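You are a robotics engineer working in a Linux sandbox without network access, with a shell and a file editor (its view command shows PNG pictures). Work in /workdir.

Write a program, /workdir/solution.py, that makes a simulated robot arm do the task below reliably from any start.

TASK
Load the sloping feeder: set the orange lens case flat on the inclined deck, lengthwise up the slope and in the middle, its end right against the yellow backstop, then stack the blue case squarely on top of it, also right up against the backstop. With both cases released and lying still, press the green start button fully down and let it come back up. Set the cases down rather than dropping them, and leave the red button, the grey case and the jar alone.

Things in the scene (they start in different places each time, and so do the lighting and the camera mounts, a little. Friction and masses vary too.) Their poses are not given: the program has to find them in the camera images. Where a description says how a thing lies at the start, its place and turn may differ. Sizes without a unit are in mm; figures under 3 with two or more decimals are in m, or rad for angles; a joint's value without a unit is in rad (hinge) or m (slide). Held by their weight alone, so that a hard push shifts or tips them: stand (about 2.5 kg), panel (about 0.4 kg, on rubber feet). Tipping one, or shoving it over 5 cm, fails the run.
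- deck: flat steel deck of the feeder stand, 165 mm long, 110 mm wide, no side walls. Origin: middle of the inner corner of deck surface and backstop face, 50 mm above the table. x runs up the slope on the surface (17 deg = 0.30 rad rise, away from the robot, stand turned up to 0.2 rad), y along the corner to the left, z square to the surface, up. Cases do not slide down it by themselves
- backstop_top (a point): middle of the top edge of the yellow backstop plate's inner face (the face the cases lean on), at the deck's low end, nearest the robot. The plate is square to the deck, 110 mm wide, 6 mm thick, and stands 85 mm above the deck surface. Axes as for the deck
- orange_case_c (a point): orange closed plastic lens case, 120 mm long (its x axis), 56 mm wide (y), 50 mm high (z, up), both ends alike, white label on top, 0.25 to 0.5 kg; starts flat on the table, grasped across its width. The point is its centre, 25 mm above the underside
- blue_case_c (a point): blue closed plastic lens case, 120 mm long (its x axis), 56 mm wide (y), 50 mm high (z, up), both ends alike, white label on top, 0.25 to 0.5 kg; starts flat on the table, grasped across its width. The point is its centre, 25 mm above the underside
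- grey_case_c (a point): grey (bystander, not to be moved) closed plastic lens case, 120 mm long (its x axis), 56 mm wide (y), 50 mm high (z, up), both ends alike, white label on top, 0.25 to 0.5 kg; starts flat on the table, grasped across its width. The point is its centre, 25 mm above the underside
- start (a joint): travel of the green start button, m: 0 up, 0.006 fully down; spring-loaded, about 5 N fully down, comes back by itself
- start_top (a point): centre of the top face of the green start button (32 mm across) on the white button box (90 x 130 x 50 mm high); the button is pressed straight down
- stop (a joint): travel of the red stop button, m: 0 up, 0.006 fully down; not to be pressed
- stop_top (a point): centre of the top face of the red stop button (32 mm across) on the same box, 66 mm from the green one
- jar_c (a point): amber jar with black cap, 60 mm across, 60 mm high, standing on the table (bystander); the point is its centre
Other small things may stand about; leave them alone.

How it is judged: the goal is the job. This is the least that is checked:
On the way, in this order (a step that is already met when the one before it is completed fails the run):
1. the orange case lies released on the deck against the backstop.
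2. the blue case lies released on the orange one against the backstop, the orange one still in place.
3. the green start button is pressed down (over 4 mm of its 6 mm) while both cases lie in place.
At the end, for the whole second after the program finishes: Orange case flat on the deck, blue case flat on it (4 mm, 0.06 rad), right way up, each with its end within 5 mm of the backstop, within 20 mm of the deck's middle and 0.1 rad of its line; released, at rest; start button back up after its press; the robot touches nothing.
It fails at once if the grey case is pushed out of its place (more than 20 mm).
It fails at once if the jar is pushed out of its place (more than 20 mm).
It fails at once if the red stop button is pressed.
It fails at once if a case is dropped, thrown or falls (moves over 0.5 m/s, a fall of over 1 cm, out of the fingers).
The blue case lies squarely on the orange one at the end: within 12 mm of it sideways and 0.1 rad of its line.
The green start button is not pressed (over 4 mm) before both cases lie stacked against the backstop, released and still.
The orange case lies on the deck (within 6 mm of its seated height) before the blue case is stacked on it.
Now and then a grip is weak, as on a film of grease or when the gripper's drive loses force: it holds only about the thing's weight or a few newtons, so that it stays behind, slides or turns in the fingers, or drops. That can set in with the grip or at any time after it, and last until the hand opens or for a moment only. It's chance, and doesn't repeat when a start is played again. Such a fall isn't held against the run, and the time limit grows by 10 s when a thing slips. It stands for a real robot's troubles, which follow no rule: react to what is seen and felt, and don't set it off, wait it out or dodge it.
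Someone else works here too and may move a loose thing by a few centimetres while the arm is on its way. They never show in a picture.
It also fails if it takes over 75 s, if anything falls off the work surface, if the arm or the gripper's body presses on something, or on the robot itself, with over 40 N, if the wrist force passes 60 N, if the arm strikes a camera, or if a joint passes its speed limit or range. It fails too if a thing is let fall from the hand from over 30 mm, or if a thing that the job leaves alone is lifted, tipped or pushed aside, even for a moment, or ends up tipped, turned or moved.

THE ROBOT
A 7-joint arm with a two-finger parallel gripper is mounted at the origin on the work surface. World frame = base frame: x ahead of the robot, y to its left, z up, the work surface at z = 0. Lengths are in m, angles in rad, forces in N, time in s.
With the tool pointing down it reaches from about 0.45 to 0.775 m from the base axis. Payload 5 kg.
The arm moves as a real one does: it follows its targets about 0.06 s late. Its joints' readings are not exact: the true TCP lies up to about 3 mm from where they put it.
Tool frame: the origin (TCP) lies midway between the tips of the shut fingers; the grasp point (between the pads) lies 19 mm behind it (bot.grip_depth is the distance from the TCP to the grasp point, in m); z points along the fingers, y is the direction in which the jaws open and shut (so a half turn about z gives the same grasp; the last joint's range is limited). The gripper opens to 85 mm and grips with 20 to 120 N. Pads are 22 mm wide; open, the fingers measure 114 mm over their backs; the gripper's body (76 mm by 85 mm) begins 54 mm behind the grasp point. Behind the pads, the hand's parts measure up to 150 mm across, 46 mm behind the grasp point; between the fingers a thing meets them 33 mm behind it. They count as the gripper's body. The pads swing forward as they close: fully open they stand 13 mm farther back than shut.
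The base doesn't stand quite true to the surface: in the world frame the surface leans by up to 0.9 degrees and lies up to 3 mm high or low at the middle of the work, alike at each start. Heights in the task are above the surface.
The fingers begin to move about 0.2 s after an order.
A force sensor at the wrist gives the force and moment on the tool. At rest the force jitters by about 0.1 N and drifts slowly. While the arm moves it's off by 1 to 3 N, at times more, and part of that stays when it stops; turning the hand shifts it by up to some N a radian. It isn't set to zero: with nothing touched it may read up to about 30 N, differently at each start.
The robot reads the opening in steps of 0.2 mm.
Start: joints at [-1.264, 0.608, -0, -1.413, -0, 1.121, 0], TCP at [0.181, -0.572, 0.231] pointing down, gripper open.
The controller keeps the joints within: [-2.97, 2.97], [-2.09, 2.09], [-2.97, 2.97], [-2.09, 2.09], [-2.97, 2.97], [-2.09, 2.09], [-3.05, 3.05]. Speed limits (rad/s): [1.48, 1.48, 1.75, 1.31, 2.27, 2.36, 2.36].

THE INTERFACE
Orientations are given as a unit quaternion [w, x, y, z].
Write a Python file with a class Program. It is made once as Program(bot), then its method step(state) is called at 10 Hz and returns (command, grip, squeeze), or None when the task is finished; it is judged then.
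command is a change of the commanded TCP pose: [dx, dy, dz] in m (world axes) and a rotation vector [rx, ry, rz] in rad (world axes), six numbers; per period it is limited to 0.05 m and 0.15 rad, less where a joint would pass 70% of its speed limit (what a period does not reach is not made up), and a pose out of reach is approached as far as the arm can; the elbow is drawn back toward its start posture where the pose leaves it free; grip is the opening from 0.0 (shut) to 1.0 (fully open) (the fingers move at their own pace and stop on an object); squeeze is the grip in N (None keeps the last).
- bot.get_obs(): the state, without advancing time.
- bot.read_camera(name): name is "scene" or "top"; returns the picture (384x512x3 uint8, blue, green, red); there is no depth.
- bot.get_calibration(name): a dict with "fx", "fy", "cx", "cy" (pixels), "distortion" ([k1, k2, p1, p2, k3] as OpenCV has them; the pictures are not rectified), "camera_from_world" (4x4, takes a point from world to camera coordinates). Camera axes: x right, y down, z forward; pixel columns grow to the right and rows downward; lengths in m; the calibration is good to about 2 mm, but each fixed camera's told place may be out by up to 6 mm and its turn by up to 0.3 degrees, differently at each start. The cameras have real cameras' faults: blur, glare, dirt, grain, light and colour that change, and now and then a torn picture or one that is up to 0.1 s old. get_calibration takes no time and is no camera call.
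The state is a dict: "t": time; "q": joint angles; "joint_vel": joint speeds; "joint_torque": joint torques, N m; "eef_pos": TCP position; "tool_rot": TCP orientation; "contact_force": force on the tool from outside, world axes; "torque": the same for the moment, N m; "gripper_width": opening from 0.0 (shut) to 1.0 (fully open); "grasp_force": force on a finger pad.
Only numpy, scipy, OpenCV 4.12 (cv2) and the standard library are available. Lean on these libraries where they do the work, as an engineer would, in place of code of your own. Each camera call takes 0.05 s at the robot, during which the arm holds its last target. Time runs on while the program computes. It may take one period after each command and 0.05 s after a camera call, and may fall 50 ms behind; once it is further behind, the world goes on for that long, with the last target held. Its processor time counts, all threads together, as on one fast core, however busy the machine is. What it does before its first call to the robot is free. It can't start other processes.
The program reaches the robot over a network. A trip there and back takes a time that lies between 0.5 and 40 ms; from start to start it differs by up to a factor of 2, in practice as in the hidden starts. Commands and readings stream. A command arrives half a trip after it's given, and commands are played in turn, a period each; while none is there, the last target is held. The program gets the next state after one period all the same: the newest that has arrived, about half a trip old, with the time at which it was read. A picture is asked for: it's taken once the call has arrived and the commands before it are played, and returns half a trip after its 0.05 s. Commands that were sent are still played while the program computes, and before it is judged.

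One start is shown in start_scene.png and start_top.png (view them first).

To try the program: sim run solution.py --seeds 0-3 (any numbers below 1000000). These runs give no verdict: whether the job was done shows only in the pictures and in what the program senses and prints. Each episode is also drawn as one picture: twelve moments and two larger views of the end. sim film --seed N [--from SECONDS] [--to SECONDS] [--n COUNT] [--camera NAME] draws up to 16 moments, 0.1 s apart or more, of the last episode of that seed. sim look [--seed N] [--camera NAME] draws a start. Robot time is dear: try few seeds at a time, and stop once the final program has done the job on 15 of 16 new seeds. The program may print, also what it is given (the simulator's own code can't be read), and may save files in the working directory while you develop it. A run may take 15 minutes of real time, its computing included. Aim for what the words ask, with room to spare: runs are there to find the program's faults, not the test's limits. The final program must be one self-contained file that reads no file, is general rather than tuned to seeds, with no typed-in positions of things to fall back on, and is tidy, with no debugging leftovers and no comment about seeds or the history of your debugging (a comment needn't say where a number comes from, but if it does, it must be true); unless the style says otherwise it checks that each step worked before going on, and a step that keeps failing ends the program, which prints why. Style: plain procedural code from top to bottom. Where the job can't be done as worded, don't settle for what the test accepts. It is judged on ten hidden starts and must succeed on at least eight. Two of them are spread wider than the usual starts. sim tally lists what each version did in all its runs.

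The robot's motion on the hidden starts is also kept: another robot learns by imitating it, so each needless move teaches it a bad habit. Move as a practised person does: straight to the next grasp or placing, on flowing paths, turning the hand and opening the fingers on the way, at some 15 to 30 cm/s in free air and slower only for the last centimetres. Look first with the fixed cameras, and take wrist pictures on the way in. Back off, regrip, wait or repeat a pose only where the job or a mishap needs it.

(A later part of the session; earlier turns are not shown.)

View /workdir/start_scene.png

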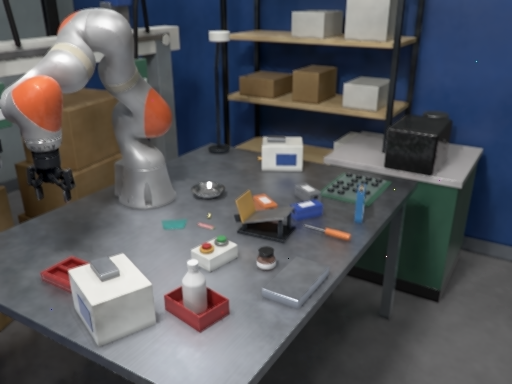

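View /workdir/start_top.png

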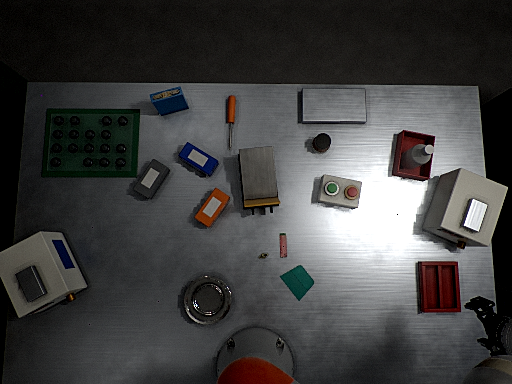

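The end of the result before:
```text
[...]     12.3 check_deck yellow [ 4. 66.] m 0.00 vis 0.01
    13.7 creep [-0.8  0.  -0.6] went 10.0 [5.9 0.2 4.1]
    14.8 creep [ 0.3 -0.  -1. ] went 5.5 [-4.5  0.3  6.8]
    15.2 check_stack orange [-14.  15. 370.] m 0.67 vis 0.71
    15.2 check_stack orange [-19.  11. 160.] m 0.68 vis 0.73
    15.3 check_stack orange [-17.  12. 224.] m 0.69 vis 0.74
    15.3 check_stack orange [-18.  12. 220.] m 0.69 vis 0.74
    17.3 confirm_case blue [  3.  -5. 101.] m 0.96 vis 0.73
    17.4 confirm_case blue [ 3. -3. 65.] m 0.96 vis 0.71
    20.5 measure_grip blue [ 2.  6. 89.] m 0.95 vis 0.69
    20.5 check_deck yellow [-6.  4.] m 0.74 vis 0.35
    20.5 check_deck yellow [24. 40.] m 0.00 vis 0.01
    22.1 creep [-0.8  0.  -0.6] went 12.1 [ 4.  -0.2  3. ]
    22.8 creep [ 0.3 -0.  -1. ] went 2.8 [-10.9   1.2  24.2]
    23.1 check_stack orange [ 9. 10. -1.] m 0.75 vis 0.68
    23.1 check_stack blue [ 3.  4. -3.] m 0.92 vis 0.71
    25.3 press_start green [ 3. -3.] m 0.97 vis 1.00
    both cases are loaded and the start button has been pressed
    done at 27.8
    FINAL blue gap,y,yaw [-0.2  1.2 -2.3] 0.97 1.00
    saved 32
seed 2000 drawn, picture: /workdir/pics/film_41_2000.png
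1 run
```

```bash
cd /workdir && for n in 30 31 32; do python3 show.py $n all; cp v0.png v$n.png; done; python3 tr.py 31 10.4 11.7
```

View /workdir/v30.png

View /workdir/v31.png

View /workdir/v32.png

```text
10.49 [502.5 -34.9  80.5] next [500.8 -35.3  79.8] F [ 0.6 -0.8 -3.2] M [15.1 21.2  7.2] w 55.4/0 g 27.2
10.59 [502.1 -35.   80.2] next [502.3 -35.   80.2] F [6.6 1.4 0.8] M [  50.4 -101.6   20.6] w 55.4/0 g 27.3
10.69 [501.5 -35.1  80. ] next [502.4 -34.9  79.6] F [ 0.5 -0.6 -3.2] M [15.2 18.   7.4] w 55.4/0 g 27.1
10.79 [502.3 -35.   80. ] next [502.6 -34.9  79.1] F [ 1.  -0.8 -2.6] M [16.4 19.4  5.1] w 55.4/0 g 27.1
10.89 [502.4 -34.9  79.4] next [502.8 -34.9  78.5] F [ 0.3 -1.  -2.8] M [17.  20.8  5.9] w 55.4/0 g 27.1
10.99 [502.5 -34.9  78.8] next [502.9 -34.8  77.9] F [ 0.6 -0.9 -2.8] M [16.8 19.1  5.4] w 55.4/0 g 27.1
11.09 [502.7 -34.8  78.2] next [503.1 -34.8  77.4] F [ 0.6 -0.5 -2.7] M [14.7 22.7  5.5] w 55.4/0 g 27.1
11.19 [502.9 -34.8  78. ] next [502.9 -34.8  78.2] F [-12.1   0.6  32.8] M [-12.1 122.3  11.9] w 55.4/0 g 31.2
11.29 [503.1 -34.9  78. ] next [502.9 -34.8  78.2] F [-2.2 -0.2  7.9] M [-2.5 34.2  9.6] w 55.4/85 g 28.3
11.39 [502.8 -34.9  78.1] next [502.9 -34.8  78.2] F [ 0.5 -0.5 -3. ] M [18.1 21.8  6. ] w 55.4/85 g 27.1
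11.49 [502.8 -34.8  78.1] next [502.9 -34.8  78.2] F [ 0.4 -0.5 -3.2] M [14.9 20.7  6.6] w 55.4/85 g 27.1
11.59 [502.9 -34.8  78.2] next [502.9 -34.8  81.7] F [ 0.3 -0.7 -0.2] M [19.7  6.5  5.9] w 65.9/85 g 0.0
```

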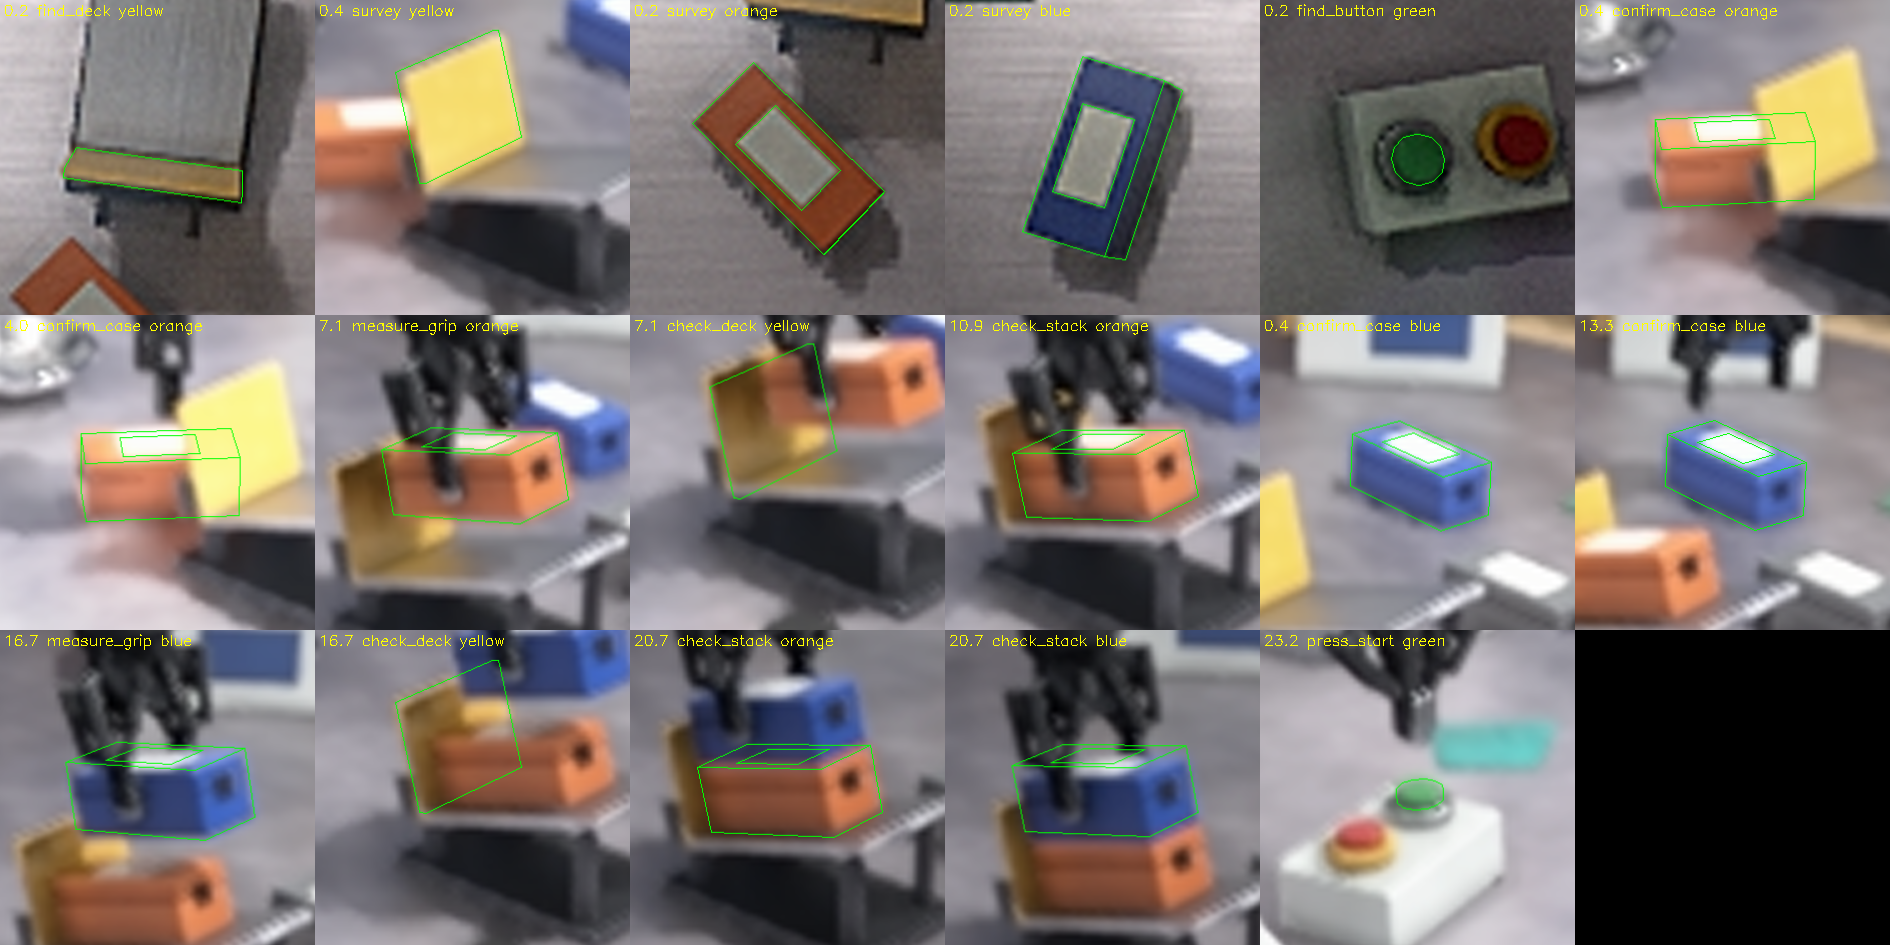

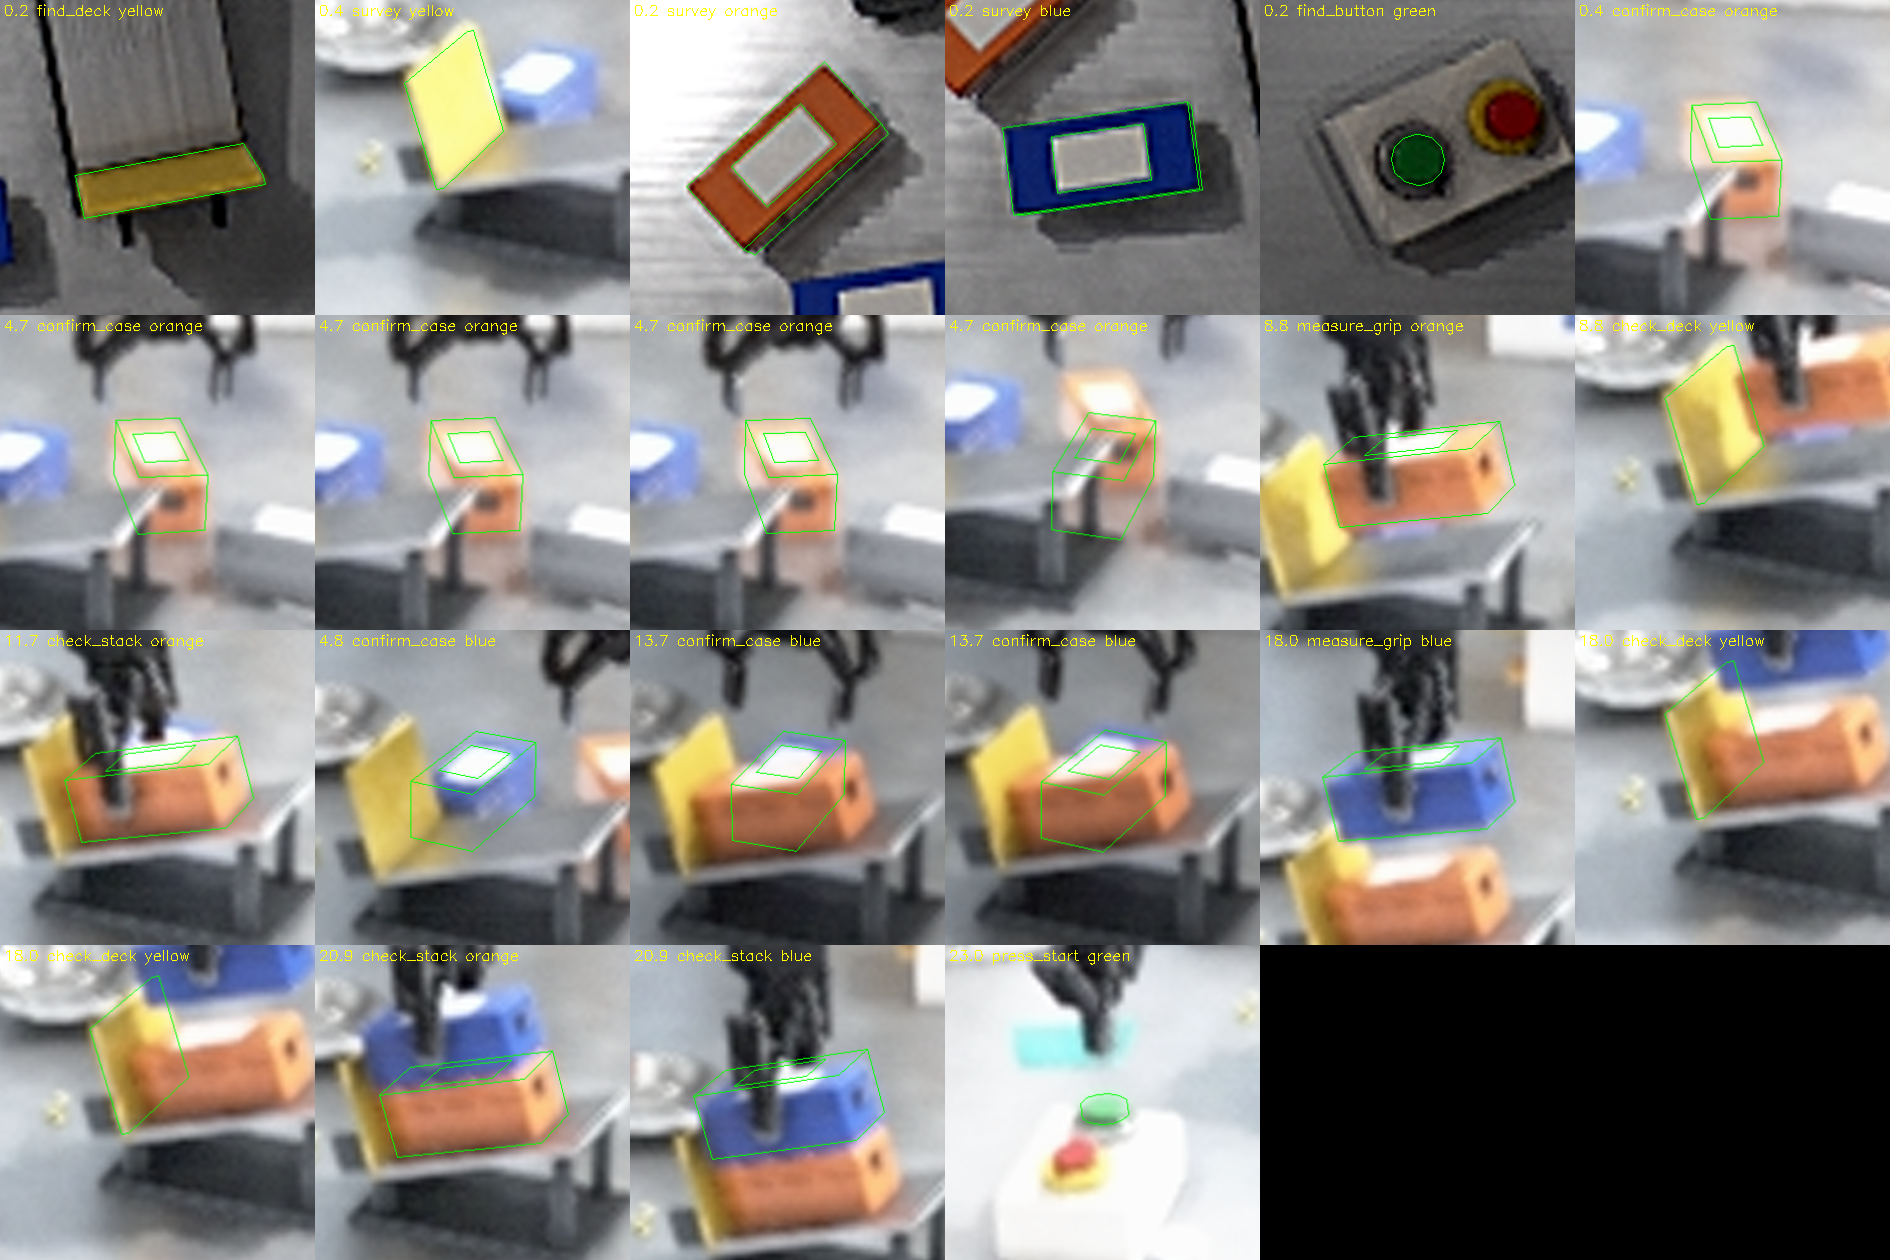

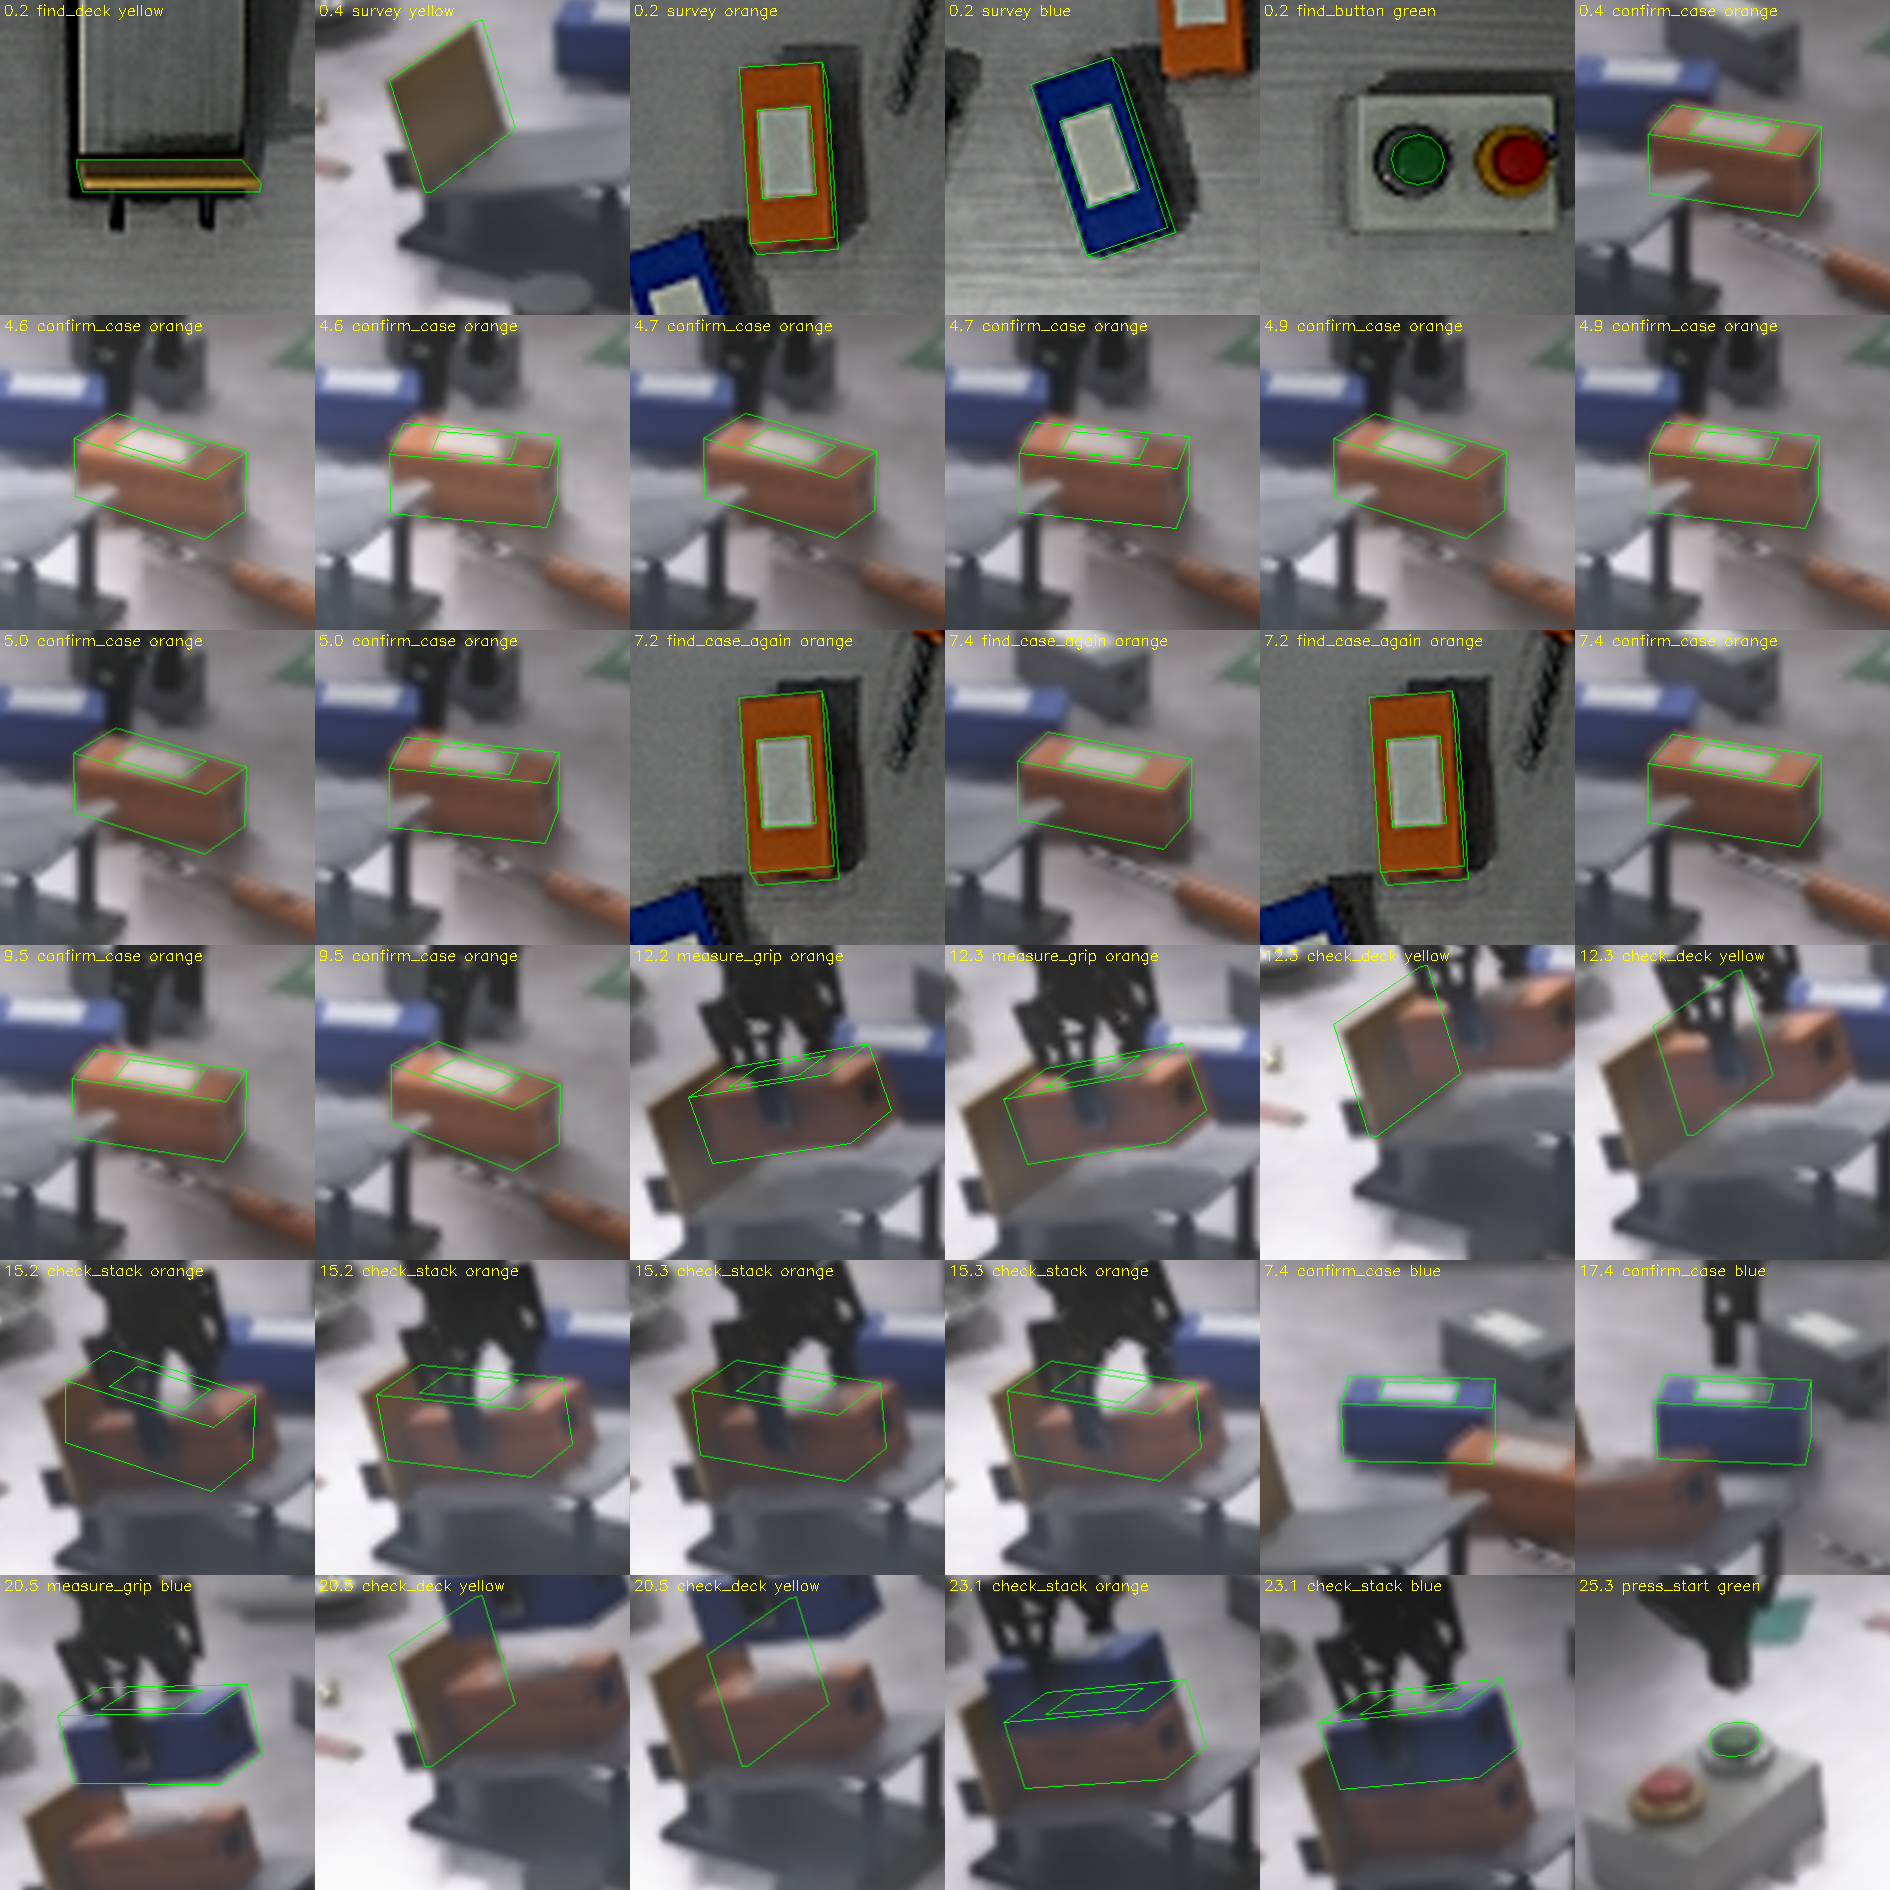

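```bash
cd /workdir && cp solution.py sol_old.py && python3 - <<'E'
s=open('solution.py').read()
def rep(a,b):
    global s
    assert s.count(a)==1,a
    s=s.replace(a,b)
rep('''    """Follow the feeder if it has been moved."""''','''    """Follow the feeder if it has plainly been moved; shadows can feign a shift along the line of sight."""''')
rep('''    if match > 0.8 and in_sight > 0.5 and np.hypot(*p) > 0.015:
''','''    if match > 0.85 and in_sight > 0.5 and np.hypot(*scene.T[:2, :2] @ p) > 0.012:
''')
rep('''        p, match, in_sight = track(look(robot, "scene"), colour, CASE_SHAPE, place, boxes, np.linspace(-0.4, 0.4, 3))
        shift, turn = (p - before)[:2], (p - before)[2]
''','''        change, match, in_sight = track(look(robot, "scene"), colour, CASE_SHAPE, lambda p: place(before + p),
                                        boxes, np.linspace(-0.4, 0.4, 3))
        shift, turn = change[:2], change[2]
''')
rep("CREEP_SPEED = 0.006\n","SEAT_SPEED, PRESS_SPEED = 0.004, 0.006\n")
rep("0.025, CREEP_SPEED, SEAT_FORCE","0.025, SEAT_SPEED, SEAT_FORCE")
rep("speed = CREEP_SPEED if felt","speed = PRESS_SPEED if felt")
rep('''        scene = look(robot, "scene")
        good = True
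''','''        scene = look(robot, "scene")
        cases = outline_mask(scene, [transform(world[colour], CASE_SHAPE[0]) for colour in STACK[:count]], 0)
        backstop = outline_mask(scene, [transform(world["deck"], PLATE_SHAPE[0])], 1)
        scene.weight[backstop & ~cases] = 0  # in shadow it passes for orange
        good = True
''')
open('solution.py','w').write(s)
print([(i+1,len(l)) for i,l in enumerate(s.split('\n')) if len(l)>120])
E
cat > t23.py <<'E'
import pickle,glob,numpy as np
import solution as S
from solution import *
from types import SimpleNamespace as NS
np.set_printoptions(precision=2,suppress=True,linewidth=200)
def view(D,i):
    name,ims,cal,st,sh=D['pics'][i]
    class B:
        def read_camera(s,n): return np.median(ims,0)
        def get_obs(s): return st
        def get_calibration(s,n): return cal
    return look(NS(bot=B(),camera_shift=sh),name)
A=[]
for f in sorted(glob.glob('data/run*.pkl')):
    D=pickle.load(open(f,'rb'))
    if 'fits' not in D or 'world' not in D or not isinstance(D['pics'][0][4],dict): continue
    w=D['world']; F=[x for x in D['fits'] if len(x)==5]
    # confirm_case, first episode
    C=[x for x in F if x[0]=='confirm_case' and x[2]=='orange']
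    if C:
        place=slid(w['orange']); boxes=obstacles(w,('orange',))
        b,mb,_=fit([view(D,C[0][1][0])],'orange',CASE_SHAPE,place,(0,0,0),boxes); v=view(D,C[1][1][0]); t=np.linspace(-.4,.4,3)
        p,m,_=track(v,'orange',CASE_SHAPE,place,boxes,t); q,m2,_=track(v,'orange',CASE_SHAPE,lambda p:place(b+p),boxes,t)
        print(f[-7:-4],'confirm old',((p-b)*1e3).round(),round(m,2),'new',(q*1e3).round(),round(m2,2))
    for x in F:
        if x[0]=='check_deck' and x[4][2]>.5 and x[4][1]>.8:
            d=np.hypot(*view(D,x[1][0]).T[:2,:2]@x[4][0])
            if d>.004: print('    deck',x[4],d)
    for i in sorted({x[1][0] for x in F if x[0]=='check_stack'}):
        X=[x for x in F if x[0]=='check_stack' and x[1][0]==i and len(x[4][0])==3]
        T={x[2]:x[3]@np.linalg.inv(slipped(np.eye(4))(x[4][0])) for x in X}
        if not T: continue
        row=[]
        for mask in (0,1):
            v=view(D,i)
            if mask: v.weight[outline_mask(v,[transform(w['deck'],PLATE_SHAPE[0])],1)&~outline_mask(v,[transform(t,CASE_SHAPE[0]) for t in T.values()],0)]=0
            p,m,_=fit([v],'orange',LOADED_SHAPE,slipped(T['orange']),(0,0,0),[(T['blue'],-CASE/2,CASE/2)] if 'blue' in T else [])
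            row+=[*p*1e3,m*100]
        A.append(row)
        if abs(row[2])>100 or abs(row[6])>100 or row[7]<85: print('    stack',np.round(row))
A=np.array(A); print(A.mean(0),A.std(0),np.abs(A).max(0))
E
python3 t23.py
```

```text
[]
Traceback (most recent call last):
  File "/workdir/t23.py", line 22, in <module>
    b,mb,_=fit([view(D,C[0][1][0])],'orange',CASE_SHAPE,place,(0,0,0),boxes); v=view(D,C[1][1][0]); t=np.linspace(-.4,.4,3)
                                                                                       ~^^^
IndexError: list index out of range
```

```bash
cd /workdir && sed -i 's/    if C:/    if len(C)>1:/' t23.py && python3 t23.py
```

```text
007 confirm old [-17.  12. -10.] 0.9 new [-15.  11. -19.] 0.9
011 confirm old [ 1. -1.  7.] 0.91 new [ 2. -0. 10.] 0.91
012 confirm old [  1.  -1. -17.] 0.92 new [  1.  -1. -61.] 0.92
013 confirm old [-1. -1. -4.] 0.92 new [-1. -0. -1.] 0.92
014 confirm old [-1.  0. 14.] 0.89 new [-0.  0.  9.] 0.89
015 confirm old [ 1. -1.  7.] 0.91 new [ 2. -0. 10.] 0.91
016 confirm old [12. 18. -3.] 0.93 new [ 14.  17. -18.] 0.94
017 confirm old [ 11. -13. -18.] 0.93 new [ 11. -13. -17.] 0.93
018 confirm old [ 2. -0. 11.] 0.93 new [1. 0. 3.] 0.93
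019 confirm old [  1.   0. -26.] 0.93 new [  2.  -0. -29.] 0.92
020 confirm old [-5. 33. -4.] 0.94 new [-4. 33. -9.] 0.94
021 confirm old [ 3.  1. 17.] 0.95 new [ 3.  1. 13.] 0.95
022 confirm old [-0. -0. -3.] 0.89 new [ 0. -0. -3.] 0.89
023 confirm old [ -5. -26.   3.] 0.93 new [ -5. -26.   1.] 0.92
024 confirm old [ -4. -18.  -7.] 0.93 new [ -4. -18.  -9.] 0.93
025 confirm old [ -6. -13. -41.] 0.95 new [ -6. -14. -38.] 0.95
    deck (array([ 0.01, -0.01]), np.float64(0.8050575400313419), np.float64(0.5265700483091788)) 0.005271055829480457
026 confirm old [-0. -0.  1.] 0.95 new [-0. -0.  3.] 0.95
027 confirm old [ -7. -21. -43.] 0.93 new [ -7. -20. -45.] 0.93
028 confirm old [ -6. -23. -28.] 0.92 new [ -6. -23. -30.] 0.92
    deck (array([-0.  ,  0.01]), np.float64(0.9376100947812276), np.float64(0.5562632696390658)) 0.00409987956979016
029 confirm old [ 3. 26. 24.] 0.95 new [ 3. 26. 22.] 0.95
    stack [ -5.   5. 125.  91.  -3.   5. 136.  91.]
    stack [ -0.   7. 157.  94.   0.   6. 149.  94.]
    stack [ -1.   6. 136.  94.   0.   5. 136.  95.]
    stack [ -0.   6. 142.  94.   0.   6. 142.  94.]
    stack [ -0.   6. 144.  94.   0.   6. 144.  94.]
030 confirm old [  0.  -4. -28.] 0.92 new [  0.  -3. -31.] 0.92
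    deck (array([ 0.01, -0.01]), np.float64(0.8296501963722036), np.float64(0.5028248587570622)) 0.008069717669594693
031 confirm old [12. -2. 20.] 0.88 new [13. -2.  9.] 0.9
032 confirm old [  14.    5. -305.] 0.91 new [17. -2. 23.] 0.92
    stack [-14.  15. 370.  67.  -2.  12. 304.  75.]
    stack [-19.  11. 160.  68.  -5.  12. 268.  73.]
    stack [-17.  12. 224.  69.  -3.  13. 318.  77.]
    stack [-18.  12. 220.  69.  -3.  13. 328.  77.]
    stack [ 9. 10. -1. 75. 10.  9. -2. 83.]
[-3.75  3.68 46.56 93.11 -1.39  3.57 46.66 93.9 ] [ 5.51  3.78 77.93  8.17  3.02  3.76 90.44  6.1 ] [ 18.5   15.16 370.36  99.07   9.82  13.47 328.25  98.95]
```

```bash
cd /workdir && python3 - <<'E'
s=open('solution.py').read()
def rep(a,b):
    global s
    assert s.count(a)==1,a
    s=s.replace(a,b)
rep('''        cases = outline_mask(scene, [transform(world[colour], CASE_SHAPE[0]) for colour in STACK[:count]], 0)
        backstop = outline_mask(scene, [transform(world["deck"], PLATE_SHAPE[0])], 1)
        scene.weight[backstop & ~cases] = 0  # in shadow it passes for orange
''','')
rep('''            good &= match > 0.6 and np.abs(p[:2]).max() < 0.018 and abs(p[2]) < 0.22
''','''            tilted = match > 0.8 and abs(p[2]) > 0.2  # in deep shadow the outline says little about tilt
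            good &= match > 0.6 and np.abs(p[:2]).max() < 0.018 and not tilted
''')
open('solution.py','w').write(s)
E
md5sum solution.py; sim run solution.py --seeds 3000-3003
```

```text
9111d1da045ee7567a91c600fea1b3bd  solution.py
seed 3000: ran (26.07 s, 0.38 s of it while the program computed)
  peaks (forces smoothed over 0.04 s; joint_speed as a share of its limit): {'wrist_N': 10.77, 'joint_speed': 0.41}; upsets: ['orange_case was moved 17 mm at 3.0 s']
  printed:
    the orange case has been moved by 17 mm; following it
    both cases are loaded and the start button has been pressed
seed 3001: ran (26.11 s, 0.39 s of it while the program computed)
  peaks (forces smoothed over 0.04 s; joint_speed as a share of its limit): {'wrist_N': 17.49, 'joint_speed': 0.58}
  printed:
    both cases are loaded and the start button has been pressed
seed 3002: ran (26.59 s, 0.42 s of it while the program computed)
  peaks (forces smoothed over 0.04 s; joint_speed as a share of its limit): {'wrist_N': 15.68, 'joint_speed': 0.54}
  printed:
    both cases are loaded and the start button has been pressed
seed 3003: ran (26.42 s, 0.43 s of it while the program computed)
  peaks (forces smoothed over 0.04 s; joint_speed as a share of its limit): {'wrist_N': 15.81, 'joint_speed': 0.55}
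  printed:
    both cases are loaded and the start button has been pressed
seed 3000 drawn, picture: /workdir/pics/film_45_3000.png
seed 3001 drawn, picture: /workdir/pics/film_45_3001.png
seed 3002 drawn, picture: /workdir/pics/film_45_3002.png
seed 3003 drawn, picture: /workdir/pics/film_45_3003.png
4 run
```

```bash
cd /workdir && cat > ends.py <<'E'
import sys,glob,cv2,numpy as np
rows=[]
for s in sys.argv[1:]:
    f=max(glob.glob('pics/film_*_%s.png'%s),key=lambda f:int(f.split('_')[1])); im=cv2.imread(f)
    parts=[im[70:200,60:250],im[820:1000,180:450],im[860:1000,760:1020]]
    parts=[cv2.resize(p,(int(p.shape[1]*400/p.shape[0]),400),interpolation=cv2.INTER_CUBIC) for p in parts]
    r=np.hstack(parts); cv2.putText(r,s+' start | end top | end scene',(5,25),0,.8,(0,255,255),2); rows.append(r)
cv2.imwrite('v0.png',np.vstack(rows))
E
python3 ends.py 3000 3001 3002 3003
```

View /workdir/v0.png

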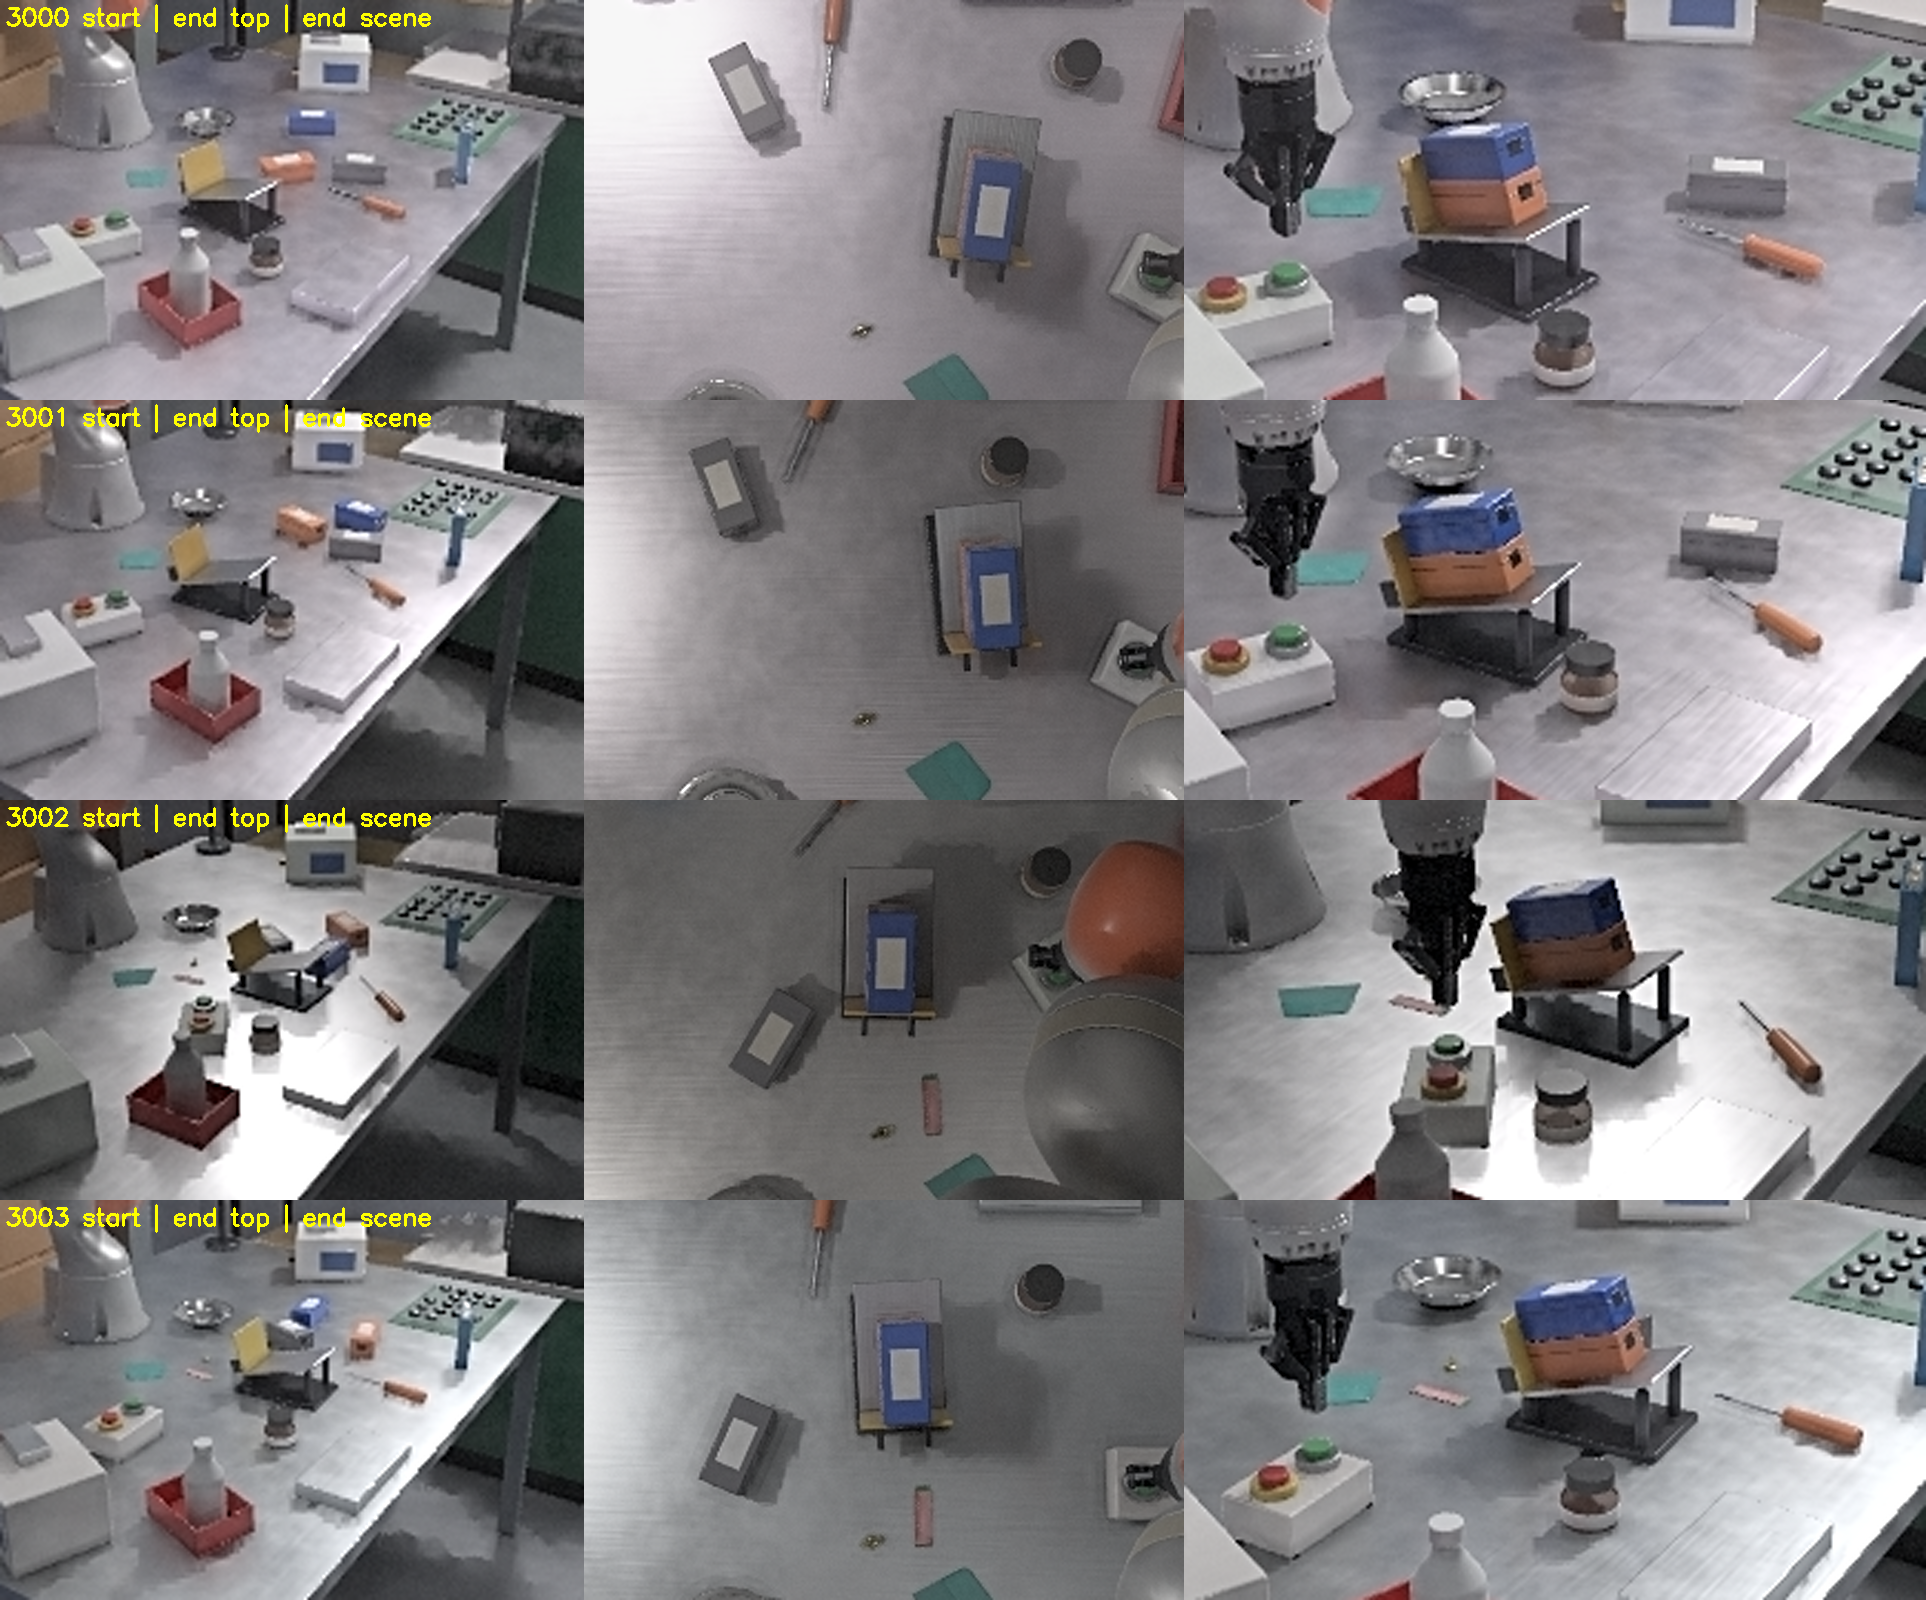

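```bash
cd /workdir && sim run solution.py --seeds 3004-3007 | grep -v drawn; python3 ends.py 3004 3005 3006 3007
```

View /workdir/v0.png

```text
seed 3004: ran (26.23 s, 0.5 s of it while the program computed)
  peaks (forces smoothed over 0.04 s; joint_speed as a share of its limit): {'wrist_N': 19.42, 'joint_speed': 0.59}
  printed:
    both cases are loaded and the start button has been pressed
seed 3005: ran (27.95 s, 0.41 s of it while the program computed)
  peaks (forces smoothed over 0.04 s; joint_speed as a share of its limit): {'wrist_N': 15.06, 'joint_speed': 0.59}; upsets: ['orange_case was moved 35 mm at 3.9 s']
  printed:
    the orange case has been moved by 37 mm; following it
    both cases are loaded and the start button has been pressed
seed 3006: ran (26.07 s, 0.45 s of it while the program computed)
  peaks (forces smoothed over 0.04 s; joint_speed as a share of its limit): {'wrist_N': 12.67, 'joint_speed': 0.57}; upsets: ['orange_case was moved 27 mm at 3.2 s']
  printed:
    the orange case has been moved by 28 mm; following it
    both cases are loaded and the start button has been pressed
seed 3007: ran (28.55 s, 0.41 s of it while the program computed)
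  peaks (forces smoothed over 0.04 s; joint_speed as a share of its limit): {'wrist_N': 24.9, 'joint_speed': 0.6}; upsets: ['orange_case was moved 22 mm at 4.6 s']
  printed:
    the orange case has been moved by 21 mm; following it
    both cases are loaded and the start button has been pressed
4 run
```

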